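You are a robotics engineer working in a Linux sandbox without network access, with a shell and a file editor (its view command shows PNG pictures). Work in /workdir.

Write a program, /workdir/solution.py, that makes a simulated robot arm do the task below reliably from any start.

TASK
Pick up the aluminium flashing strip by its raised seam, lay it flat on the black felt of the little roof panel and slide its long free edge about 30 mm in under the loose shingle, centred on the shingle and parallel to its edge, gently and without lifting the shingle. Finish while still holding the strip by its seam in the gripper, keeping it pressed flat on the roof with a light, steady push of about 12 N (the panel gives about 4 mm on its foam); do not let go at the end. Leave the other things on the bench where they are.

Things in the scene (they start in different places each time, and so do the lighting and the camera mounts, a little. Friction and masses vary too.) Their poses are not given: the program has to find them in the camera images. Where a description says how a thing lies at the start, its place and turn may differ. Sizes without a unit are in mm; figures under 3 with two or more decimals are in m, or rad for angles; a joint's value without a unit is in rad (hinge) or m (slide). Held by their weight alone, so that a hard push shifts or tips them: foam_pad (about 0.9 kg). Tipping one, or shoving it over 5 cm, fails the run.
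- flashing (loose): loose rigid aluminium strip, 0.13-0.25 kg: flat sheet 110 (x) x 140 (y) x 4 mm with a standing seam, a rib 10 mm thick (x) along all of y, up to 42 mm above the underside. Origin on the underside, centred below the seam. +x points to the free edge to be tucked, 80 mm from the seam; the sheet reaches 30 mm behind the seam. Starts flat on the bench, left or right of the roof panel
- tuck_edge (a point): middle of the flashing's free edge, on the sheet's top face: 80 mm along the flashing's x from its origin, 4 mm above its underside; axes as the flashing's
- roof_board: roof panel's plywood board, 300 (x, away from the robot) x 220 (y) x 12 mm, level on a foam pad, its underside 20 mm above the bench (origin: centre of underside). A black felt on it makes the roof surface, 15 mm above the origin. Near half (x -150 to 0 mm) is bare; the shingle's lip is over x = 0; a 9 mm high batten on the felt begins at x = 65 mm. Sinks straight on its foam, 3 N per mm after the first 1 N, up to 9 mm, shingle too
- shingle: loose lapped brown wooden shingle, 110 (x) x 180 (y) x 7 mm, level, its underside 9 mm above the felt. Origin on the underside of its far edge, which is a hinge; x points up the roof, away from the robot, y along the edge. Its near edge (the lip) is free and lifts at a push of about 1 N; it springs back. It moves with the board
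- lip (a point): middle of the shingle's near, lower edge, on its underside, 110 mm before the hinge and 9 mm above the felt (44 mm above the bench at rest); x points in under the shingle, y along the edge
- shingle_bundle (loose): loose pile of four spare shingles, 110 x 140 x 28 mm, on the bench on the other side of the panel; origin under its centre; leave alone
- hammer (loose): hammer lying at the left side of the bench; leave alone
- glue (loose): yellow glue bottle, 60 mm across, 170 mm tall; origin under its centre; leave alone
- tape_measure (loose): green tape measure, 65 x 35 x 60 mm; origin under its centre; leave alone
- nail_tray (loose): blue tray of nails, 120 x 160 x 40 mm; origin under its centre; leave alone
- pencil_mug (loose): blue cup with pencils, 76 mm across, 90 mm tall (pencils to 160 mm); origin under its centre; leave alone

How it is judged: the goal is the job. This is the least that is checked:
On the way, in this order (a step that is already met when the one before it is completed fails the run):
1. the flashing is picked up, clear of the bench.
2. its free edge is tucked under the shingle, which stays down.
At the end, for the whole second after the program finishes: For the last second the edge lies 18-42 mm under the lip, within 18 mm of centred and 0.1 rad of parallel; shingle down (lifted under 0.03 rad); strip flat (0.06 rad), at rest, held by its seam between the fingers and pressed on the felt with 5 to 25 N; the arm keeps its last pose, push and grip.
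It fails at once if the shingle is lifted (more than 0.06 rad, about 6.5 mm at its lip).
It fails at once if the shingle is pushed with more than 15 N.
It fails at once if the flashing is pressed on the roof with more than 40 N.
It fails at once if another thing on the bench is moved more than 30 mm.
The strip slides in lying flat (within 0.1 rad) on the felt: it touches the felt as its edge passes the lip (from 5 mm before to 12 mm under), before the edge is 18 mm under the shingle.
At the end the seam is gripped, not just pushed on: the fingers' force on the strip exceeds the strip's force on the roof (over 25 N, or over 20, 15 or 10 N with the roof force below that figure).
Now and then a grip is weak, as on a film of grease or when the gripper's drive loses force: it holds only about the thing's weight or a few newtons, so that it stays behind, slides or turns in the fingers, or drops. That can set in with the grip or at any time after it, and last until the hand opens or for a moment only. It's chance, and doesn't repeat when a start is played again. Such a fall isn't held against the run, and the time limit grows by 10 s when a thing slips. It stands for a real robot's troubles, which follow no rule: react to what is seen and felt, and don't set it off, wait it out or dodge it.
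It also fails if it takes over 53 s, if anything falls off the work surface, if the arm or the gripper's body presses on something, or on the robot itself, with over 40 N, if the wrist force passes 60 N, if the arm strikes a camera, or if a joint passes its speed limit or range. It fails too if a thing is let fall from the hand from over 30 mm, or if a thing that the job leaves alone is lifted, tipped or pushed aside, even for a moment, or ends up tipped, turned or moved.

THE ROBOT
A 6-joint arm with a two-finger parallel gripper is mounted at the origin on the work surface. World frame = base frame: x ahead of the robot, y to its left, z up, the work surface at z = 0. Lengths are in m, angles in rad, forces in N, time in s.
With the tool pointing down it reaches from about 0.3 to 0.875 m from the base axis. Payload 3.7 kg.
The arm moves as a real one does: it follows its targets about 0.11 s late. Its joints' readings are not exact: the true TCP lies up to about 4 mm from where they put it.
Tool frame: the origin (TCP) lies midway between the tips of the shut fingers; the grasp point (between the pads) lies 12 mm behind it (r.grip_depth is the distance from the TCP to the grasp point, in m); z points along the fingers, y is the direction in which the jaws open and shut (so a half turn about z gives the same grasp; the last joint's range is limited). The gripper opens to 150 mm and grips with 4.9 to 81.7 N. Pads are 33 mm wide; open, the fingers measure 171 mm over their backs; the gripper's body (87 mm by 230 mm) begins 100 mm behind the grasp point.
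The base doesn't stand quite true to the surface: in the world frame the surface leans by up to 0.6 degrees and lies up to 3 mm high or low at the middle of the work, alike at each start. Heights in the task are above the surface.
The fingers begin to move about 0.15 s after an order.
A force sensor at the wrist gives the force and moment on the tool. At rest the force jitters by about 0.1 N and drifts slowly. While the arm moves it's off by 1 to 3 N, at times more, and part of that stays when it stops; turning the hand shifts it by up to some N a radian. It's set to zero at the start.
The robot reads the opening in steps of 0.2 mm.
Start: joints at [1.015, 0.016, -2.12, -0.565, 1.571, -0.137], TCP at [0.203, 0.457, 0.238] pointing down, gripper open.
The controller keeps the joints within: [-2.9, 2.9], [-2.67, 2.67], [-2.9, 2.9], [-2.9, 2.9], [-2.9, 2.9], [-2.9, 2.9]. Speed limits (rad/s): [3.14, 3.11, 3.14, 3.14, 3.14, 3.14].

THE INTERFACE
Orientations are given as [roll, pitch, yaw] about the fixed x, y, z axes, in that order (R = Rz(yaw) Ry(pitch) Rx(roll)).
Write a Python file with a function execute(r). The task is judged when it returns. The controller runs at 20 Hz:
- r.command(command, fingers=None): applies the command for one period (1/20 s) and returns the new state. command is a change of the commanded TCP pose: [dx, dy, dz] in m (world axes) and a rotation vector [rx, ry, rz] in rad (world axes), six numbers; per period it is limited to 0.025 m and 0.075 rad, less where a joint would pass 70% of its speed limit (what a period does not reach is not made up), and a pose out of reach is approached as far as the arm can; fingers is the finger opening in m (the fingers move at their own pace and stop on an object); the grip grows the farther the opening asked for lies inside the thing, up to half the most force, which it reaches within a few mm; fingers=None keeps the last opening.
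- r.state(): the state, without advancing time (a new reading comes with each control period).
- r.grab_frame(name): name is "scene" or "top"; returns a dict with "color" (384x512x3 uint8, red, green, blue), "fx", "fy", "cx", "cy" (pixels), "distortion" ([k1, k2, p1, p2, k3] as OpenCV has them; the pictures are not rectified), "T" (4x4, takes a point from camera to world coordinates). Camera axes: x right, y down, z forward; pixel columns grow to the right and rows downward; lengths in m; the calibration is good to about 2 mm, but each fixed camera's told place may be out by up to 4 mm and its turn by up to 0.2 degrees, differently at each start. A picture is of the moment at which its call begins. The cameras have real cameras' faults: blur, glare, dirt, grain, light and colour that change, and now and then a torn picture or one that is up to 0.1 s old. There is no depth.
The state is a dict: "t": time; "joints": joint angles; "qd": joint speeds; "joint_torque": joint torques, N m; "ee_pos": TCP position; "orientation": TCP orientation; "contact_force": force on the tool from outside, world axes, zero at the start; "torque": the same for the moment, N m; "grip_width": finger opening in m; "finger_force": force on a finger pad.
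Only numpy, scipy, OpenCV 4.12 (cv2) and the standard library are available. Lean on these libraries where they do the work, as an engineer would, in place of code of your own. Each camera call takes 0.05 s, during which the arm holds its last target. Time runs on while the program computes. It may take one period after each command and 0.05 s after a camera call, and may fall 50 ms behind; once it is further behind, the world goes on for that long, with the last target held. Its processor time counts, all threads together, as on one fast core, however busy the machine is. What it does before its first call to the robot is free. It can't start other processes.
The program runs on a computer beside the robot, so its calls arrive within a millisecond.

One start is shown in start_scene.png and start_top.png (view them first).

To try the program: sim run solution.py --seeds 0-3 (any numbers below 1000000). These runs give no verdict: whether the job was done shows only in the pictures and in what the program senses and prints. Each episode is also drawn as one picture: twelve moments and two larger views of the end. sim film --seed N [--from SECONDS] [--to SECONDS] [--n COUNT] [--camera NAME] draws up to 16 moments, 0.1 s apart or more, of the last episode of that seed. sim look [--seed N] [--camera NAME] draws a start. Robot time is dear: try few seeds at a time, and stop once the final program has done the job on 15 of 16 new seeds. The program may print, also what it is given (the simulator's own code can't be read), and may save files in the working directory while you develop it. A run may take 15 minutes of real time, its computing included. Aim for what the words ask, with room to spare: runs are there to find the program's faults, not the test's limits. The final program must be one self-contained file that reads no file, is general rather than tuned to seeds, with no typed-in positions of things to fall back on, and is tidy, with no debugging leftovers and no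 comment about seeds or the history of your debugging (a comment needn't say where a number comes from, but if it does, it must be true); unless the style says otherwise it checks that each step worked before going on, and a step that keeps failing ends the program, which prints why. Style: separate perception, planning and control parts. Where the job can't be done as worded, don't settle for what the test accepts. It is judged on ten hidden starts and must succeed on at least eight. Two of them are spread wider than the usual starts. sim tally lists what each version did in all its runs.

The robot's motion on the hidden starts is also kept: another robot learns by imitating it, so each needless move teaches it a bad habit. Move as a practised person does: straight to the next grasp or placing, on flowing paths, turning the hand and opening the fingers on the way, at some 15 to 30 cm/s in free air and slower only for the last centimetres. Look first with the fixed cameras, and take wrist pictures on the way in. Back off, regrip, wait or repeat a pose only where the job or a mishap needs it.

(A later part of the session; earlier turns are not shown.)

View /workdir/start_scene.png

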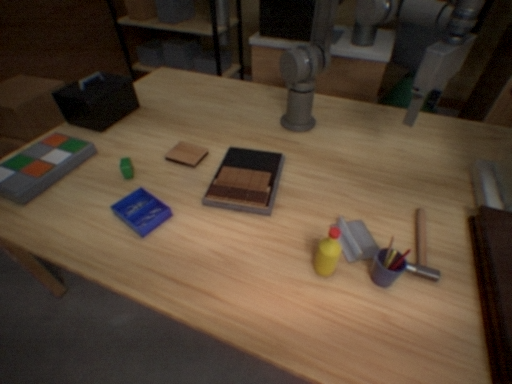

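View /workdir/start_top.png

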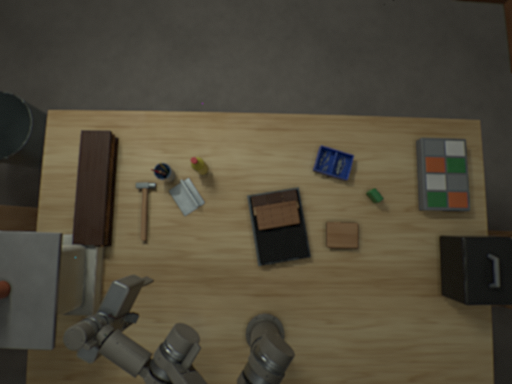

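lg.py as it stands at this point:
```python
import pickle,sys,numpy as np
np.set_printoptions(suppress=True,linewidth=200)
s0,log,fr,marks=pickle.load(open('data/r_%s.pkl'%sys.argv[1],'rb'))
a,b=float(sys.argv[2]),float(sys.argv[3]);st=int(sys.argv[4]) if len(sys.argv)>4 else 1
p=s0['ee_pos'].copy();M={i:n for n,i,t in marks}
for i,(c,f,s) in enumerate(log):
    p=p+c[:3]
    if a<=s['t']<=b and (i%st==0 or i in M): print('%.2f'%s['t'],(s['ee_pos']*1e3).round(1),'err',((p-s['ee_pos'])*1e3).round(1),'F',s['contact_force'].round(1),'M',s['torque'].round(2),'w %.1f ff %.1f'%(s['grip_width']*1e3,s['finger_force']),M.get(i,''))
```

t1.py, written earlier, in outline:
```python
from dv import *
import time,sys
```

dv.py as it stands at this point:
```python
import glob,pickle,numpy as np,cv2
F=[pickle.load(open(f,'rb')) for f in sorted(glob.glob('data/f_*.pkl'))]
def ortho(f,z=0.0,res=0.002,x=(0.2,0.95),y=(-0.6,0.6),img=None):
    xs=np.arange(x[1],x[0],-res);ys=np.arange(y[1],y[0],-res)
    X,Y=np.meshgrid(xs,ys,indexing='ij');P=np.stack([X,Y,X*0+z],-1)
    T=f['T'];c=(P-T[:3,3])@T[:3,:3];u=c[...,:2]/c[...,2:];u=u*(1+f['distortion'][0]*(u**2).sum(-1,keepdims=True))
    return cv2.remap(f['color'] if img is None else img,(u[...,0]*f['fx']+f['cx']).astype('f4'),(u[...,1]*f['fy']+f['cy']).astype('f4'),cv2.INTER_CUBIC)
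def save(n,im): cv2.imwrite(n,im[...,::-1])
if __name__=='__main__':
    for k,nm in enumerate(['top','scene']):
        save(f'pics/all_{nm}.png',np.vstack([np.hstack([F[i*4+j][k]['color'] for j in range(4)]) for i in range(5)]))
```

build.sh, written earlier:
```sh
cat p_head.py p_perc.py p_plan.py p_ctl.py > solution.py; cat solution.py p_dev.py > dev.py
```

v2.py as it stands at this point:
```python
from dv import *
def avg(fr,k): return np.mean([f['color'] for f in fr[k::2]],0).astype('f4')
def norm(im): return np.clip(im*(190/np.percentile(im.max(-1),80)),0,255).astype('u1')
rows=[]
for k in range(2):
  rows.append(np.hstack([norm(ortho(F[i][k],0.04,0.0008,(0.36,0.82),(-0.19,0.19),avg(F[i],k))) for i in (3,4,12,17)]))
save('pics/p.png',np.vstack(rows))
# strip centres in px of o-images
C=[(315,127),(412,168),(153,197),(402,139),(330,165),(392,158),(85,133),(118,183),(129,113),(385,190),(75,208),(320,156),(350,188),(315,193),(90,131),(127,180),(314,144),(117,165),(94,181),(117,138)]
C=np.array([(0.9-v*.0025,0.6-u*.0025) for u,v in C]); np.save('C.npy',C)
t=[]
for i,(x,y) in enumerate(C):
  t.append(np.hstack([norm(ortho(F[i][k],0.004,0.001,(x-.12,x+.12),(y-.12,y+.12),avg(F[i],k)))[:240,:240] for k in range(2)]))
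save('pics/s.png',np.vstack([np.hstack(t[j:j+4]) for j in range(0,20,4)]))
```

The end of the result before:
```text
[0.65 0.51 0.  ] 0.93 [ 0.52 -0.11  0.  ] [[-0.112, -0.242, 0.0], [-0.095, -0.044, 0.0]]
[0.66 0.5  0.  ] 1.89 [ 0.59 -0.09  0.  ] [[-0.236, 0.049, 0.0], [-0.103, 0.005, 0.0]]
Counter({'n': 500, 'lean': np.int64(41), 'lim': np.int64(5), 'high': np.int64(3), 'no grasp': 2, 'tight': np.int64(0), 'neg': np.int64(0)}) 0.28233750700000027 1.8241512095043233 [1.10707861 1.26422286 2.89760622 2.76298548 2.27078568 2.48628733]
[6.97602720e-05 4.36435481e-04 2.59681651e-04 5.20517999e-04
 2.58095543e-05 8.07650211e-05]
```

```bash
cd /workdir; cat p_head.py; sed -n '/^def metal_map/,$p' p_perc.py; cat p_plan.py; awk 'length>118' solution.py; python3 -m pyflakes solution.py; wc solution.py
```

```text
"""Tuck an aluminium flashing strip under a loose shingle and hold it pressed down.

Perception fits models of the roof panel, the strip and the tall bystanders to the two
fixed cameras, planning turns them into a grasp and collision-free paths, and control
runs the paths, feels for contact and recovers from slips.  Units: m, rad, N, s.
"""
from dataclasses import dataclass
from functools import partial
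from itertools import product

import cv2
import numpy as np
from scipy.interpolate import BSpline
from scipy.optimize import differential_evolution
from scipy.spatial.transform import Rotation, Slerp

cv2.setNumThreads(1)

# Strip, in its own frame.
SHEET = (np.array([-0.030, -0.070, 0.0]), np.array([0.080, 0.070, 0.004]))
SEAM = (np.array([-0.005, -0.070, 0.004]), np.array([0.005, 0.070, 0.042]))
EDGE_X = 0.080
FREE_EDGE_MIDDLE = np.array([EDGE_X, 0.0, 0.0])
SEAM_THICKNESS = 0.010
STRIP_MIDDLE = np.array([0.025, 0.0, 0.004])

# Roof panel, in a frame on the bench below the middle of the lip.
FELT_Z = 0.035
SHINGLE_TOP_Z = 0.051
PANEL_HALF = np.array([0.160, 0.120])
PANEL_TOP_Z = 0.065

# Gripper.
PAD_HALF_WIDTH = 0.0165
OPENING = 0.05    # of the fingers, on the way to the seam

UP = np.array([0.0, 0.0, 1.0])


class StepFailed(Exception):
    """A step cannot be completed; the message says why."""


@dataclass
class Pose:
    """A rigid transform."""
    p: np.ndarray
    R: np.ndarray

    @staticmethod
    def level(x, y, z, yaw):
        return Pose(np.array([x, y, z], float), Rotation.from_euler("z", yaw).as_matrix())

    def __matmul__(self, other):
        return Pose(self.apply(other.p), self.R @ other.R)

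    def apply(self, points):
        return np.asarray(points) @ self.R.T + self.p

    def inverse(self):
        return Pose(-self.R.T @ self.p, self.R.T)

    def moved(self, shift):
        return Pose(self.p + shift, self.R)

    @property
    def yaw(self):
        return float(np.arctan2(self.R[1, 0], self.R[0, 0]))

    @property
    def tilt(self):
        return float(np.arccos(np.clip(self.R[2, 2], -1.0, 1.0)))


def wrap(angle):
    return (angle + np.pi) % (2 * np.pi) - np.pi


def hand_boxes(opening):
    """The fingers and the gripper's body as (low, high) boxes in the tool frame."""
    fingers = np.array([PAD_HALF_WIDTH, opening / 2 + 0.012, 0.0])
    return [(-fingers - 0.112 * UP, fingers),
            (np.array([-0.0435, -0.115, -0.25]), np.array([0.0435, 0.115, -0.112]))]


def lattice(xs, ys, zs):
    """All points with the given coordinates, as an (n, 3) array."""
    return np.stack(np.meshgrid(xs, ys, zs, indexing="ij"), -1).reshape(-1, 3)


def metal_map(view, roof, before=None, hand=None):
    """Per pixel: 1 for aluminium, -1 for anything else, 0 where the strip could be hidden.

    The felt is as grey as the strip, so on the panel only what has become brighter since
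    the view before counts; without such a view the panel is left out.
    """
    metal = np.clip((view.grey - 0.45) / 0.3, -1, 1)
    metal[(view.grey > 1.8) | (view.grey < -0.5) | (np.abs(view.green) > 0.09)] = 0
    panel = view.silhouette(roof.apply(PANEL_CORNERS))
    if before is None:
        metal[panel] = 0
    else:
        brighter = np.clip((view.light - before.light - 0.45) / 0.2, -1, 1)
        metal[panel] = np.where(before.grey > 0.45, brighter, metal)[panel]
    if hand is not None:
        for low, high in hand_boxes(OPENING):
            metal[view.silhouette(hand.apply(lattice(*zip(low - 0.004, high + 0.004))))] = 0
    return metal


def strip_scorer(views, metals):
    return lambda origins, rotations: sum(strip_match(v, m, origins, rotations)
                                          for v, m in zip(views, metals)) / len(views)


def quarter_turns(pose):
    """The four ways a strip could lie about the same middle."""
    turns = Rotation.from_euler("z", np.arange(4) * np.pi / 2).as_matrix()
    return [pose @ Pose(STRIP_MIDDLE - turn @ STRIP_MIDDLE, turn) for turn in turns]


def find_level_strip(views, metals, height):
    """The strip lying level at the given height: (pose, score)."""
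    score = strip_scorer(views, metals)
    plan = sum(plan_view(v, m, height + 0.01, 0.1) for v, m in zip(views, metals))
    turns = Rotation.from_euler("z", np.linspace(-np.pi, np.pi, 24, endpoint=False)).as_matrix()
    starts = []
    for x, y, _ in peaks(plan, 4, 0.07):
        origins = np.array([x, y, height + STRIP_MIDDLE[2]]) - turns @ STRIP_MIDDLE
        scores = score(origins, turns)
        starts.append((Pose(origins[scores.argmax()], turns[scores.argmax()]), scores.max()))
    start, _ = search(score, best_of(starts)[0], [0.03, 0.03, 0, 0, 0, 0.4], STRIP_MIDDLE, 24, 8)
    return best_of(search(score, guess, [0.015, 0.015, 0, 0, 0, 0.2], STRIP_MIDDLE, 18, 12)
                   for guess in quarter_turns(start))


def find_fallen_strip(views, metals):
    """The strip on the bench, on the felt or leaning on something: (pose, score)."""
    score = strip_scorer(views, metals)
    level = [find_level_strip(views, metals, height) for height in (0.0, FELT_Z)]
    start = best_of(level)[0]
    start = start.moved((0.03 - start.p[2]) * UP)
    start, _ = best_of(search(score, guess, [0.035, 0.035, 0.03, 0.7, 0.7, 0.5], STRIP_MIDDLE, 60, 25)
                       for guess in quarter_turns(start))
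    leaning = search(score, start, [0.008, 0.008, 0.008, 0.2, 0.2, 0.15], STRIP_MIDDLE, 48, 25)
    if leaning[0].tilt > 0.12 and leaning[1] > best_of(level)[1] + 0.04:
        return leaning
    return best_of(level)


# ---- other things on the bench ----

# Spheres (x, y, z, radius) that enclose a thing standing at the origin.
GLUE_SPHERES = [(0, 0, z, 0.033) for z in (0.02, 0.05, 0.08, 0.11)] + [(0, 0, 0.135, 0.024), (0, 0, 0.159, 0.018)]
CUP_SPHERES = [(0, 0, z, 0.043) for z in (0.02, 0.045, 0.07)] + [(0, 0, z, 0.035) for z in (0.11, 0.14)]
TAPE_SPHERES = [(0, 0, 0.015, 0.04), (0, 0, 0.04, 0.042)]
TRAY_SPHERES = [(x, y, 0.015, 0.03) for x in (-0.045, 0, 0.045) for y in (-0.06, -0.02, 0.02, 0.06)]


def find_bystanders(views, roof, strip):
    """Spheres (x, y, z, radius) around the glue bottle, pencil cup, tape measure and nail tray."""
    def evidence(images, levels):
        return sum(plan_view(v, image, height, width) for v, image in zip(views, images)
                   for height, width in levels) / (len(views) * len(levels))

    free = [~(v.silhouette(roof.apply(PANEL_CORNERS)) | v.silhouette(strip.apply(STRIP_CORNERS)))
            for v in views]
    yellow = [np.clip(-v.grey / 0.5, 0, 1) * np.clip(v.green / 0.03 + 0.5, 0, 1) * f for v, f in zip(views, free)]
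    red = [np.clip(-v.green / 0.12, 0, 1) for v in views]
    green = [np.clip(v.green / 0.12, 0, 1) * np.clip(v.grey + 0.3, 0, 1) for v in views]
    free = [f & (v.green < 0.09) for v, f in zip(views, free)]
    blue = [np.clip(v.grey - 0.6, 0, 1) * f for v, f in zip(views, free)]
    dark = [np.clip(-v.light - 0.2, 0, 0.5) * f for v, f in zip(views, free)]

    glue, = peaks(evidence(yellow, [(0.04, 0.05), (0.09, 0.05)]) + evidence(red, [(0.162, 0.025)]), 1, 0)
    tape, = peaks(evidence(green, [(0.045, 0.05)]), 1, 0)
    tray, = peaks(evidence(blue, [(0.03, 0.12)]), 1, 0)
    tray_box = lattice([-0.1, 0.1], [-0.11, 0.11], [0.0, 0.04]) + (*tray[:2], 0.0)
    rest = [(b + d) * ~v.silhouette(tray_box) for v, b, d in zip(views, blue, dark)]
    cup, = peaks(evidence(rest, [(0.03, 0.07), (0.085, 0.075)]), 1, 0)
    things = ((glue, GLUE_SPHERES), (cup, CUP_SPHERES), (tape, TAPE_SPHERES), (tray, TRAY_SPHERES))
    return np.vstack([np.add(spheres, (x, y, 0, 0)) for (x, y, _), spheres in things])


class Eyes:
    """Takes pictures and keeps what is known about the bench."""

    CAMERAS = ("top", "scene")
    SURE = 0.6    # a strip that is really there scores about 1

    def __init__(self, robot):
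        self.robot = robot
        self.roof = self.bystanders = self.first = self.shifts = None

    def _view(self, name):
        shift = self.shifts[name] if self.shifts else 0.0
        return View([self.robot.grab_frame(name) for _ in range(3)], shift)

    def survey(self):
        """Find everything on the bench; returns the strip's pose."""
        self.shifts = None
        views = [self._view(name) for name in self.CAMERAS]
        self.roof, shifts = find_roof(views)
        for view, shift in zip(views, shifts):
            view.eye = view.eye + shift
        self.first, self.shifts = dict(zip(self.CAMERAS, views)), dict(zip(self.CAMERAS, shifts))
        strip, score = find_level_strip(views, [metal_map(v, self.roof) for v in views], 0.0)
        if score < self.SURE:
            raise StepFailed(f"no strip seen on the bench (best match {score:.2f})")
        self.bystanders = find_bystanders(views, self.roof, strip)
        return strip

    def find_again(self, hand):
        """The strip's pose after it has left the hand."""
        views = [self._view(name) for name in self.CAMERAS]
        metals = [metal_map(v, self.roof, self.first[name], hand) for v, name in zip(views, self.CAMERAS)]
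        strip, score = find_fallen_strip(views, metals)
        if score < self.SURE:
            raise StepFailed(f"the strip is not seen lying seam up (best match {score:.2f})")
        return strip

    def strip_on_roof(self, expected):
        """The pose, in the roof's frame, of the held strip lying before the lip; None if unclear.

        Strip and lip are measured in one picture, so that errors of the camera's place
        and of the arm's readings cancel.
        """
        view = self._view("scene")
        roof, lip_match = fit_roof(view, self.roof)

        strip, sheet_match = search(partial(edge_match, view, SHEET_EDGES), self.roof @ expected,
                                    [0.014, 0.04, 0, 0, 0, 0], size=40, rounds=14)
        strip, _ = search(partial(edge_match, view, FREE_EDGE), strip, [0.004, 0, 0, 0.2, 0, 0], size=16, rounds=12)
        return roof.inverse() @ strip if min(lip_match, sheet_match) > 0.35 else None


# ======================================================================================
# Planning
# ======================================================================================

PERIOD = 0.05
FREE_SPEED = 0.28
TURN_SPEED = 1.3
TIP_CLEARANCE = 0.011    # finger tips above the sheet
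MARGIN = 0.018           # wanted between the hand or strip and anything else
STANDOFF = 0.028         # the free edge lands this far before the lip
TUCK_DEPTH = 0.030
JOINT_SPEED = 1.6
JOINT_RANGE = np.array([2.75, 2.5, 2.89, 2.8, 2.75, 2.75])
INNER_REACH = 0.36       # paths stay this far from the base axis where they can
ELBOW_REACH = 0.338      # at the felt's height the elbow is near its limit here


def obstacle_spheres(roof, bystanders):
    """Everything to keep clear of, as spheres (x, y, z, radius); the panel is a cloud of points."""
    ys = np.linspace(-PANEL_HALF[1], PANEL_HALF[1], 7)
    panel = np.vstack([lattice(np.linspace(-PANEL_HALF[0], PANEL_HALF[0], 9), ys[[0, -1]], [0.015]),
                       lattice(np.linspace(-0.15, -0.03, 4), ys * 0.92, [FELT_Z]),
                       lattice([0.0, 0.04, 0.08], ys * 0.8, [SHINGLE_TOP_Z]),
                       lattice([0.11, 0.15], ys * 0.9, [PANEL_TOP_Z])])
    return np.vstack([bystanders, np.c_[roof.apply(panel), np.zeros(len(panel))]])


def clearance(origins, rotations, boxes, spheres):
    """For each of n frames, the least distance from the boxes it carries to the spheres."""
    local = (spheres[:, :3] - origins[:, None]) @ rotations
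    gaps = [np.linalg.norm(local - np.clip(local, low, high), axis=-1) - spheres[:, 3] for low, high in boxes]
    return np.min(gaps, axis=(0, 2))


def joint_angles(points, rotations):
    """The arm's joints, elbow up, for n tool poses.  Link lengths are fitted to its readings."""
    shoulder_height, upper_arm, forearm, wrist, hand, sideways = 0.2746, 0.4156, 0.3268, 0.2126, 0.2768, 0.0682
    x, y, z = (points - hand * rotations[:, :, 2]).T
    base = np.arctan2(y, x) - np.arcsin(np.minimum(1.0, sideways / np.hypot(x, y)))
    local = Rotation.from_euler("z", -base[:, None]).as_matrix() @ rotations
    pitch = np.arctan2(local[:, 0, 2], -local[:, 2, 2])
    out = x * np.cos(base) + y * np.sin(base) - wrist * np.cos(pitch)
    up = z - shoulder_height - wrist * np.sin(pitch)
    bend = np.arccos(np.clip((out**2 + up**2 - upper_arm**2 - forearm**2) / (2 * upper_arm * forearm), -1, 1))
    shoulder = np.arctan2(out, up) - np.arctan2(forearm * np.sin(bend), upper_arm + forearm * np.cos(bend))
    return np.c_[base, shoulder, -bend, np.pi / 2 - pitch - shoulder - bend, np.arccos(-local[:, 1, 2]),
                 np.arctan2(-local[:, 1, 0], -local[:, 1, 1])]


def joints_at(*tools):
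    return joint_angles(np.array([t.p for t in tools]), np.array([t.R for t in tools]))


def overreach(joints):
    """How far the joints go beyond their range, or the elbow towards being straight."""
    return max(0.0, (np.abs(joints) - JOINT_RANGE).max(), joints[:, 2].max() + 0.3)


def heading(tool):
    """The tool's yaw, taken from the jaws' direction so that leaning along the seam does not alter it."""
    return np.arctan2(tool.R[0, 1], -tool.R[1, 1])


def turn_between(start, goal):
    """The change of heading that keeps the last joint within its range."""
    change = np.diff(joints_at(start, goal), axis=0)[0]
    rough = change[0] - change[5]
    return rough + wrap(heading(goal) - heading(start) - rough)


def landing_pose(roof):
    """The strip flat on the felt, ready to slide in; nearer the lip if the elbow cannot fold enough."""
    standoff = np.clip(np.hypot(*roof.p[:2]) - EDGE_X - ELBOW_REACH, STANDOFF / 2, STANDOFF)
    return roof @ Pose.level(-EDGE_X - standoff, 0.0, FELT_Z, 0.0)


def ranked_grasps(tool, strip, roof, spheres):
    """Tool poses in the strip's frame, best first.

    Upright on the middle of the seam if there is room; otherwise shifted and leaning
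    along the seam, away from whatever the gripper's body would meet.
    """
    options, landing = [], landing_pose(roof)
    for side, shift, lean in product((1, -1), np.arange(-3, 4) * 0.015, np.arange(-5, 6) * 0.14):
        height = SHEET[1][2] + TIP_CLEARANCE + PAD_HALF_WIDTH * abs(np.sin(lean))
        turn = Rotation.from_euler("xzx", [np.pi, side * np.pi / 2, lean])
        grasp = Pose(np.array([0.0, shift, height]), turn.as_matrix())
        pick = strip @ grasp
        room = clearance(pick.p[None], pick.R[None], hand_boxes(OPENING)[1:], spheres)[0]
        joints = joints_at(tool, pick, landing @ grasp)
        if room > 0.003 and overreach(joints[1:]) < 0.02:
            turning = np.abs(np.diff(joints[:, 5])) @ (0.3, 0.45)
            options.append((1000 * max(0.0, MARGIN - room) + 3 * abs(lean) + 50 * abs(shift) + turning, grasp))
    return [grasp for _, grasp in sorted(options, key=lambda option: option[0])]


def eased(times, values):
    """Timed values resampled per control period, with rounded changes of speed."""
    ease = np.hanning(8)[1:-1]
    clock = np.arange(1 - len(ease), times[-1] / PERIOD + len(ease)) * PERIOD
    return np.convolve(np.interp(clock, times, values), ease / ease.sum(), "valid")


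class Path:
    """A smooth tool path: a spline through a corridor of points, turning on the way."""

    SAMPLES = 60

    def __init__(self, start, goal, corridor, window):
        points = np.array([start.p, *corridor, goal.p])
        degree = min(3, len(points) - 1)
        knots = np.r_[[0] * degree, np.linspace(0, 1, len(points) - degree + 1), [1] * degree]
        self.curve = BSpline(knots, points, degree)
        self.window = window
        self.turn = turn_between(start, goal)
        unturned = Rotation.from_euler("z", -self.turn).as_matrix() @ goal.R
        self.leaning = Slerp([0, 1], Rotation.from_matrix([start.R, unturned]))
        self.grid = np.linspace(0, 1, self.SAMPLES)

    def at(self, progress):
        share = np.clip((progress - self.window[0]) / (self.window[1] - self.window[0]), 0, 1)
        share = share * share * (3 - 2 * share)
        return self.curve(progress), Rotation.from_euler("z", share * self.turn) * self.leaning(share)

    def times(self, end_speed, slow_zone):
        """When each sample is reached, going gently away from the start and over the last stretch."""
        points, turns = self.at(self.grid)
        steps = np.linalg.norm(np.diff(points, axis=0), axis=1)
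        angles = (turns[1:] * turns[:-1].inv()).magnitude()
        joints = np.abs(wrap(np.diff(joint_angles(points, turns.as_matrix()), axis=0))).max(1)
        done = np.cumsum(steps) - steps / 2
        speed = np.minimum.reduce([np.full_like(done, FREE_SPEED), 0.08 + 4 * done,
                                   end_speed + 4 * np.maximum(0, steps.sum() - done - slow_zone)])
        spans = np.maximum.reduce([steps / speed, angles / TURN_SPEED, joints / JOINT_SPEED])
        return np.r_[0, np.cumsum(spans + 1e-6)]

    def poses(self, end_speed, slow_zone):
        """One pose per control period."""
        progress = eased(self.times(end_speed, slow_zone), self.grid)[1:]
        points, turns = self.at(np.clip(progress, 0, 1))
        return [Pose(p, R) for p, R in zip(points, turns.as_matrix())]


def plan_path(start, goal, rise, drop, spheres, opening, grasp=None):
    """The quickest clear path from a family that leaves by rise and arrives along drop.

    rise and drop are vectors pointing away from the start and the goal.  With a grasp
    given, the strip is in the hand.
    """
    def room(points, rotations):
        gaps = clearance(points, rotations, hand_boxes(opening), spheres)
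        if grasp is not None:
            held = grasp.inverse()
            origins = points + rotations @ held.p
            gaps = np.minimum(gaps, clearance(origins, rotations @ held.R, (SHEET, SEAM), spheres))
        return gaps

    ends = np.array([start.p, goal.p])
    at_ends = room(ends, np.array([start.R, goal.R]))
    # Stretches of the path over which the hand turns: the usual one, then later ones.
    windows = ((0.2, 0.8), (0.38, 0.82), (0.5, 0.85)) if rise.any() else ((0.0, 0.7), (0.0, 0.45))
    options = []
    for extra, pull, window in product((0.0, 0.04, 0.09, 0.15), (0.0, 0.06, 0.12, -0.08), windows):
        leave = start.p + rise + extra * UP * rise.any()
        arrive = goal.p + drop + extra * UP * (grasp is None)
        middle = (leave + arrive) / 2
        reach = np.hypot(*middle[:2])
        middle[:2] *= max(reach - pull, INNER_REACH + 0.1 * np.linalg.norm(arrive - leave)) / reach
        corridor = [start.p + rise / 2, leave] if rise.any() else []
        path = Path(start, goal, corridor + [middle, arrive, goal.p + drop / 2], window)
        points, turns = path.at(path.grid)
        # Near its ends a path cannot have more room than the ends themselves.
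        away = np.linalg.norm(points[:, None] - ends, axis=-1)
        wanted = np.minimum(MARGIN, (at_ends - 0.003 + 0.05 * away).min(1))
        shortfall = max(0.0, (wanted - room(points, turns.as_matrix())).max(),
                        0.4 * overreach(joint_angles(points, turns.as_matrix())))
        options.append((500 * shortfall + path.times(0.05, 0.0)[-1], shortfall, path))
        if len(options) == 1 and shortfall == 0:    # the most direct one is clear
            break
    _, shortfall, path = min(options, key=lambda option: option[0])
    if shortfall > 0.012:
        raise StepFailed("no path stays within reach and clear of the other things")
    return path


def plan_carry(tool, grasp, roof, spheres):
    """From a tool pose holding the strip to a little below the felt, so that contact ends the move."""
    rise = max(0.03, 0.075 - (tool.p[2] - grasp.p[2])) * UP
    goal = (landing_pose(roof) @ grasp).moved(-0.008 * UP)
    return plan_path(tool, goal, rise, 0.065 * UP, spheres, SEAM_THICKNESS, grasp)


def plan_pick(tool, strip, roof, spheres):
    """The best grasp that can be both reached and carried to the roof, and the path to it."""
    for grasp in ranked_grasps(tool, strip, roof, spheres)[:12]:
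        try:
            plan_carry(strip @ grasp, grasp, roof, spheres)
            return grasp, plan_path(tool, strip @ grasp, 0 * UP, 0.1 * strip.R[:, 2], spheres, OPENING)
        except StepFailed:
            continue
    raise StepFailed("no grasp of the seam is within reach and clear of the other things")


def lookout_pose(tool):
    """A place beside and behind the hand's present one, from which it hides nothing."""
    azimuth = np.arctan2(tool.p[1], tool.p[0])
    swing = np.copysign(0.5, azimuth)
    position = (INNER_REACH * np.cos(azimuth + swing), INNER_REACH * np.sin(azimuth + swing), 0.22)
    return Pose(np.array(position), Rotation.from_euler("xz", [np.pi, heading(tool) + swing]).as_matrix())


def slide_steps(edge, aside):
    """Per-period shifts in the roof's frame that bring the free edge from (edge, aside) to its place.

    The strip is centred before it reaches the lip, and passes the lip slowly.
    """
    corner = max(edge, -0.008)
    way = np.array([[edge, aside], [corner, 0.0], [max(corner, 0.006), 0.0], [TUCK_DEPTH, 0.0]])
    way[:, 0] = np.minimum(way[:, 0], max(edge, TUCK_DEPTH))
    times = np.r_[0, np.cumsum(np.linalg.norm(np.diff(way, axis=0), axis=1) / [0.045, 0.028, 0.045] + 1e-6)]
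    return np.diff(np.c_[eased(times, way[:, 0]), eased(times, way[:, 1])], axis=0)


 1022  5679 46533 solution.py
```

```bash
cd /workdir; grep -o "^\(def\|class\) [A-Za-z_]*" solution.py | sort | uniq -d; wc -l p_*.py; sed -i 's/the strip and the tall bystanders to the two/the strip and the other things to the two/' p_head.py; sh build.sh; sim run solution.py --seeds 200-207 | grep -v printed
```

```text
  319 p_ctl.py
   42 p_dev.py
   34 p_fault.py
   90 p_head.py
   21 p_obs.py
  390 p_perc.py
  223 p_plan.py
 1119 total
seed 200: ran (12.47 s, 0.17 s of it while the program computed)
  peaks (forces smoothed over 0.04 s; joint_speed as a share of its limit): {'wrist_N': 13.33, 'joint_speed': 0.32}
    7.0 s: the strip may have moved in the fingers, gripping again
    Done: edge 30 mm under the lip, pressed with 12.0 N, gripped with 41 N.
seed 201: ran (10.92 s, 0.17 s of it while the program computed)
  peaks (forces smoothed over 0.04 s; joint_speed as a share of its limit): {'wrist_N': 12.49, 'joint_speed': 0.31}
    Done: edge 30 mm under the lip, pressed with 11.7 N, gripped with 41 N.
seed 202: ran (13.42 s, 0.17 s of it while the program computed)
  peaks (forces smoothed over 0.04 s; joint_speed as a share of its limit): {'wrist_N': 11.75, 'joint_speed': 0.34}
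    Done: edge 30 mm under the lip, pressed with 11.5 N, gripped with 41 N.
seed 203: ran (13.12 s, 0.17 s of it while the program computed)
  peaks (forces smoothed over 0.04 s; joint_speed as a share of its limit): {'wrist_N': 13.08, 'joint_speed': 0.35}
    7.6 s: the strip is not seen lying flat, gripping again
    Done: edge 29 mm under the lip, pressed with 11.8 N, gripped with 41 N.
seed 204: ran (12.65 s, 0.25 s of it while the program computed)
  peaks (forces smoothed over 0.04 s; joint_speed as a share of its limit): {'wrist_N': 11.95, 'joint_speed': 0.53}
    Done: edge 31 mm under the lip, pressed with 11.7 N, gripped with 41 N.
seed 205: ran (10.12 s, 0.17 s of it while the program computed)
  peaks (forces smoothed over 0.04 s; joint_speed as a share of its limit): {'wrist_N': 12.75, 'joint_speed': 0.42}
    Done: edge 30 mm under the lip, pressed with 11.4 N, gripped with 41 N.
seed 206: ran (12.97 s, 0.17 s of it while the program computed)
  peaks (forces smoothed over 0.04 s; joint_speed as a share of its limit): {'wrist_N': 11.5, 'joint_speed': 0.34}
    Done: edge 31 mm under the lip, pressed with 11.8 N, gripped with 41 N.
seed 207: ran (12.02 s, 0.17 s of it while the program computed)
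  peaks (forces smoothed over 0.04 s; joint_speed as a share of its limit): {'wrist_N': 12.9, 'joint_speed': 0.49}
    Done: edge 30 mm under the lip, pressed with 11.8 N, gripped with 41 N.
seed 200 drawn, picture: /workdir/pics/film_93_200.png
seed 201 drawn, picture: /workdir/pics/film_93_201.png
seed 202 drawn, picture: /workdir/pics/film_93_202.png
seed 203 drawn, picture: /workdir/pics/film_93_203.png
seed 204 drawn, picture: /workdir/pics/film_93_204.png
seed 205 drawn, picture: /workdir/pics/film_93_205.png
seed 206 drawn, picture: /workdir/pics/film_93_206.png
seed 207 drawn, picture: /workdir/pics/film_93_207.png
8 run
```

```bash
cd /workdir; sim run dev.py --seeds 200 | grep -v printed; sim run dev.py --seeds 203 | grep -v printed
```

View /workdir/pics/film_93_203.png

```text
seed 200: ran (12.75 s, 0.15 s of it while the program computed)
  peaks (forces smoothed over 0.04 s; joint_speed as a share of its limit): {'wrist_N': 11.85, 'joint_speed': 0.32}
    kin [-27.5   0.2] seen ([-31.1, -4.7], '-0.003') h 2.1
    Done: edge 30 mm under the lip, pressed with 11.4 N, gripped with 41 N.
    T 9.8 lean 0.42 sink 3.9
    TRUE depth 29.2
    log 1549 [('pick', 0.5), ('lay_down', 3.9), ('tuck', 7.2)]
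seed 200 drawn, picture: /workdir/pics/film_94_200.png
1 run
seed 203: ran (15.5 s, 0.15 s of it while the program computed)
  peaks (forces smoothed over 0.04 s; joint_speed as a share of its limit): {'wrist_N': 11.91, 'joint_speed': 0.35}
    7.0 s: the strip may have moved in the fingers, gripping again
    kin [-27.2   0.3] seen ([-26.2, -1.7], '0.041') h -0.0
    8.4 s: the strip is not seen lying flat, gripping again
    kin [-27.2   0.5] seen ([-26.1, -1.3], '0.039') h -0.0
    Done: edge 30 mm under the lip, pressed with 11.7 N, gripped with 41 N.
    T 12.6 lean 0.00 sink 3.0
    TRUE depth 28.2
    log 4981 [('pick', 0.5), ('lay_down', 2.9), ('reseat', 7.0), ('tuck', 8.4), ('reseat', 8.6)]
seed 203 drawn, picture: /workdir/pics/film_95_203.png
1 run
```

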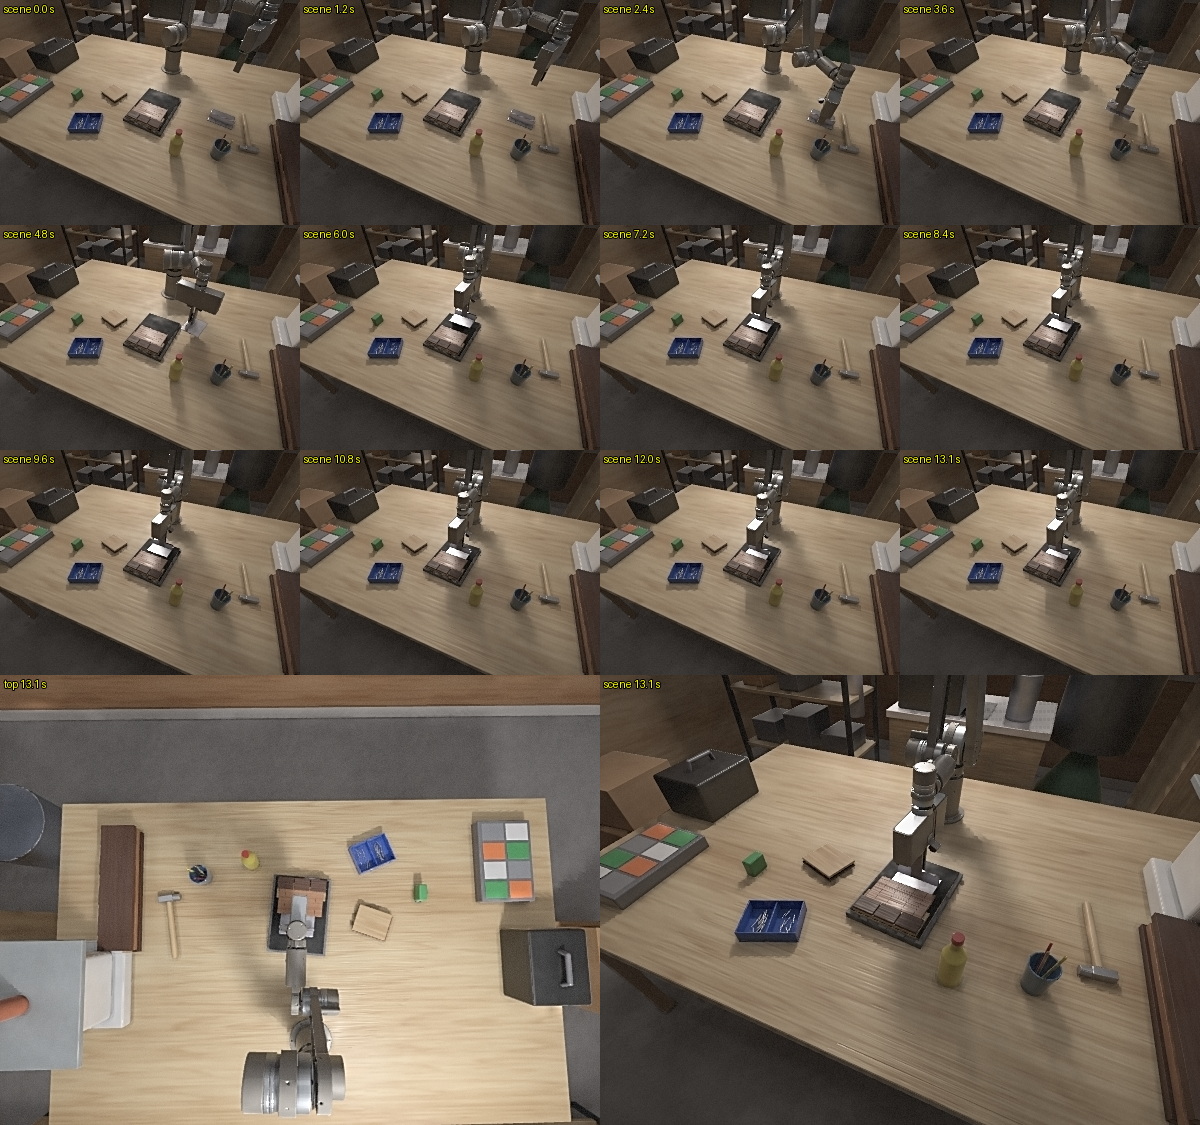

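```bash
cd /workdir; python3 lg.py 4981 2.8 7.2 2; cat > t10.py <<'E'
import t1,pickle
from dv import *
exec(open('solution.py').read())
s0,log,fr,marks=pickle.load(open('data/r_4981.pkl','rb'))
class R0:
    def __init__(s,fr): s.fr=list(fr)
    def grab_frame(s,n): return s.fr.pop(0)
e=Eyes(R0(fr));s=e.survey();st=log[fr[6]['i']-1][2]
exp=e.roof.inverse()@Pose.level(*st['ee_pos'][:2],FELT_Z,e.roof.yaw)
rel=e.strip_on_roof(exp);v=View(fr[6:9],e.shifts['scene']);print(rel.yaw,rel.R[2,1])
S=e.roof@rel
save('pics/s.png',np.hstack([t1.draw(v,fr[6]['color'],S,FREE_EDGE,S.apply([.06,0,0]),35,10),t1.draw(v,fr[6]['color'],e.roof,LIP_EDGES,S.apply([.06,0,0]),35,10)]))
E
python3 t10.py
```

View /workdir/pics/s.png

```text
2.80 [443.3 432.   15.4] err [-0.2 -0.2 -0.4] F [-0.4 -0.2  0.2] M [ 0.08 -0.08  0.02] w 9.8 ff 40.8 
2.90 [443.3 432.   15.4] err [-0.2 -0.2 -0.4] F [ 0.3 -0.4 -0.6] M [-0.06 -0.15  0.01] w 9.8 ff 40.8 
2.95 [443.3 432.   15.4] err [-0.2 -0.2 -0.2] F [ 0.1 -0.5 -0.5] M [-0.06 -0.16  0.01] w 9.8 ff 40.8 lay_down
3.00 [443.3 432.   15.4] err [-0.2 -0.2  1. ] F [ 0.3 -0.5 -0.4] M [-0.06 -0.16 -0.  ] w 9.8 ff 40.8 
3.10 [442.8 431.5  16.1] err [0.3 0.2 7.5] F [-0.3  0.3 -2.4] M [ 0.01 -0.02  0.  ] w 9.8 ff 40.8 
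3.20 [441.6 430.6  22.1] err [ 1.4  0.8 15.5] F [-1.  -0.6 -3. ] M [-0.02 -0.04 -0.  ] w 9.8 ff 40.8 
3.30 [441.3 430.4  36.4] err [ 1.4 -2.2 20.9] F [-0.4  1.4 -2.6] M [ 0.02 -0.05 -0.  ] w 9.8 ff 40.8 
3.40 [441.6 428.   56.7] err [ -0.2 -13.   18.3] F [ 0.8  1.  -0.4] M [ 0.17 -0.02 -0.01] w 9.8 ff 40.8 
3.50 [441.8 416.4  76. ] err [ -2.7 -22.7   8. ] F [-0.  -0.6  1.1] M [ 0.13 -0.07  0.02] w 9.8 ff 40.8 
3.60 [439.5 396.4  85.9] err [ -2.4 -20.4   2. ] F [-1.4  0.7 -1. ] M [-0.05 -0.03  0.  ] w 9.8 ff 40.8 
3.70 [436.5 377.3  89.1] err [ -1.  -16.5   1.2] F [ 1.4  2.3 -1. ] M [-0.07 -0.02  0.  ] w 9.8 ff 40.8 
3.80 [434.7 361.7  91. ] err [ -0.8 -15.1   1. ] F [ 1.7  0.5 -1.7] M [-0.05 -0.05  0.  ] w 10.0 ff 25.7 
3.90 [433.2 347.5  92.4] err [ -0.7 -14.6   0.8] F [ 0.  -0.  -1.7] M [-0.04 -0.03  0.02] w 10.0 ff 25.0 
4.00 [431.7 333.8  93.7] err [ -0.6 -14.3   0.6] F [ 1.6 -0.9 -2.7] M [-0.04 -0.04  0.01] w 10.0 ff 25.0 
4.10 [430.2 320.5  94.7] err [ -0.6 -14.1   0.5] F [-0.8  2.4 -1.6] M [-0.04 -0.03  0.01] w 10.0 ff 25.0 
4.20 [428.8 307.4  95.6] err [ -0.5 -13.9   0.4] F [-1.7 -0.3 -0.9] M [-0.06 -0.03  0.  ] w 10.0 ff 25.0 
4.30 [427.5 294.4  96.4] err [ -0.6 -13.8   0.3] F [-1.5 -0.4 -2.5] M [-0.07 -0.04  0.01] w 10.0 ff 25.0 
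4.40 [426.1 281.5  97.1] err [ -0.6 -13.7   0.3] F [ 0.6  0.7 -2.9] M [-0.07 -0.03  0.01] w 10.0 ff 25.0 
4.50 [424.7 268.7  97.7] err [ -0.6 -13.7   0.2] F [ 1.2  0.2 -1.4] M [-0.07 -0.02  0.  ] w 10.0 ff 25.0 
4.60 [423.4 256.   98.3] err [ -0.6 -13.7   0.2] F [ 0.4  0.8 -1. ] M [-0.1  -0.02 -0.01] w 10.0 ff 25.0 
4.70 [422.1 243.3  98.9] err [ -0.7 -13.7   0.2] F [-0.1  0.8 -2.3] M [-0.07 -0.02  0.02] w 10.0 ff 25.0 
4.80 [420.7 230.6  99.4] err [ -0.7 -13.7   0.2] F [-0.6 -1.  -2.8] M [-0.08 -0.01  0.01] w 10.0 ff 25.0 
4.90 [419.4 217.9 100. ] err [ -0.7 -13.8   0.2] F [-0.9 -1.  -0.9] M [-0.08 -0.01  0.02] w 10.0 ff 25.0 
5.00 [418.1 205.  100.5] err [ -0.8 -13.9   0.1] F [-0.  -0.4 -1.9] M [-0.08  0.01  0.02] w 10.0 ff 25.0 
5.10 [416.7 192.2 101. ] err [ -0.8 -14.    0. ] F [-0.1  0.8 -2.2] M [-0.08 -0.    0.01] w 10.0 ff 25.0 
5.20 [415.4 179.2 101.4] err [ -0.9 -14.1  -0.1] F [ 0.9 -1.6 -0.9] M [-0.09  0.01  0.01] w 10.0 ff 25.0 
5.30 [414.  166.1 101.7] err [ -1.  -14.4  -0.2] F [-0.7 -0.1 -1.1] M [-0.08  0.02  0.  ] w 10.0 ff 25.0 
5.40 [412.6 152.8 102. ] err [ -1.1 -14.7  -0.4] F [0.7 1.4 0.4] M [-0.08  0.02  0.03] w 10.0 ff 25.0 
5.50 [411.2 139.1 101.9] err [ -1.1 -15.2  -0.6] F [ 2.7  0.5 -2.3] M [-0.06  0.04  0.01] w 10.0 ff 25.0 
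5.60 [409.8 124.9 101.8] err [ -1.4 -16.1  -1.1] F [-1.7  0.6 -1.8] M [-0.06  0.06  0.01] w 10.0 ff 25.0 
5.70 [408.3 109.8 101.1] err [ -1.7 -17.8  -2.2] F [ 0.5  2.1 -1.7] M [-0.04  0.05  0.02] w 10.0 ff 25.0 
5.80 [406.8  93.1  99.5] err [ -2.  -18.   -4.4] F [ 1.2  0.4 -1.3] M [-0.08  0.07  0.02] w 10.0 ff 25.0 
5.90 [405.7  76.8  96.7] err [ -2.1 -13.4  -7.7] F [ 1.3  0.2 -0.8] M [-0.14  0.08  0.01] w 10.0 ff 25.0 
6.00 [404.5  64.9  91. ] err [-1.6 -7.5 -8.8] F [-1.3  0.4 -0.5] M [-0.16  0.07  0.01] w 10.0 ff 25.0 
6.10 [403.4  58.6  83.9] err [-0.8 -3.7 -7.5] F [ 0.5  1.2 -1.9] M [-0.1   0.05  0.01] w 10.0 ff 25.0 
6.20 [402.7  55.8  77.6] err [-0.2 -2.1 -5.5] F [ 0.6  1.4 -1.7] M [-0.08  0.06  0.01] w 10.0 ff 25.0 
6.30 [402.7  54.7  73.1] err [-0.2 -1.6 -4.5] F [-0.1  1.2 -2.1] M [-0.05  0.06  0.02] w 10.0 ff 25.0 
6.40 [402.9  53.9  69.4] err [-0.5 -1.2 -4.4] F [ 0.3  0.2 -1.6] M [-0.06  0.05  0.01] w 10.0 ff 25.0 
6.50 [402.8  53.3  65.8] err [-0.4 -0.9 -4.2] F [ 1.   0.1 -2.7] M [-0.06  0.05  0.01] w 10.0 ff 25.0 
6.60 [402.7  52.9  62. ] err [-0.3 -0.6 -4. ] F [ 0.7  1.2 -1.7] M [-0.06  0.04  0.01] w 10.0 ff 25.0 
6.70 [402.6  52.6  58.4] err [-0.2 -0.4 -3.8] F [ 0.5  0.2 -2. ] M [-0.04  0.07  0.02] w 10.0 ff 25.0 
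6.80 [402.5  52.4  54.7] err [-0.2 -0.3 -3.7] F [ 0.3  0.9 -2.4] M [-0.06  0.05  0.01] w 10.0 ff 25.0 
6.90 [402.5  52.3  51.2] err [-0.1 -0.2 -3.6] F [-2.5  1.4  0.7] M [0.03 0.3  0.03] w 10.0 ff 25.0 
7.00 [402.6  52.3  47.9] err [0.  0.  1.6] F [0.5 1.1 2. ] M [-0.11 -0.48  0.02] w 10.0 ff 25.0 
7.10 [402.4  52.3  48.1] err [0.2 0.  1.3] F [ 2.1  0.8 -0.4] M [-0.09 -0.34  0.03] w 10.0 ff 25.0 reseat
7.20 [402.3  52.3  49.3] err [0.3 0.  0.1] F [ 0.5  0.2 -1.8] M [-0.04  0.04  0.01] w 10.0 ff 25.0 
-0.000610715824758413 0.039393014370013225
```

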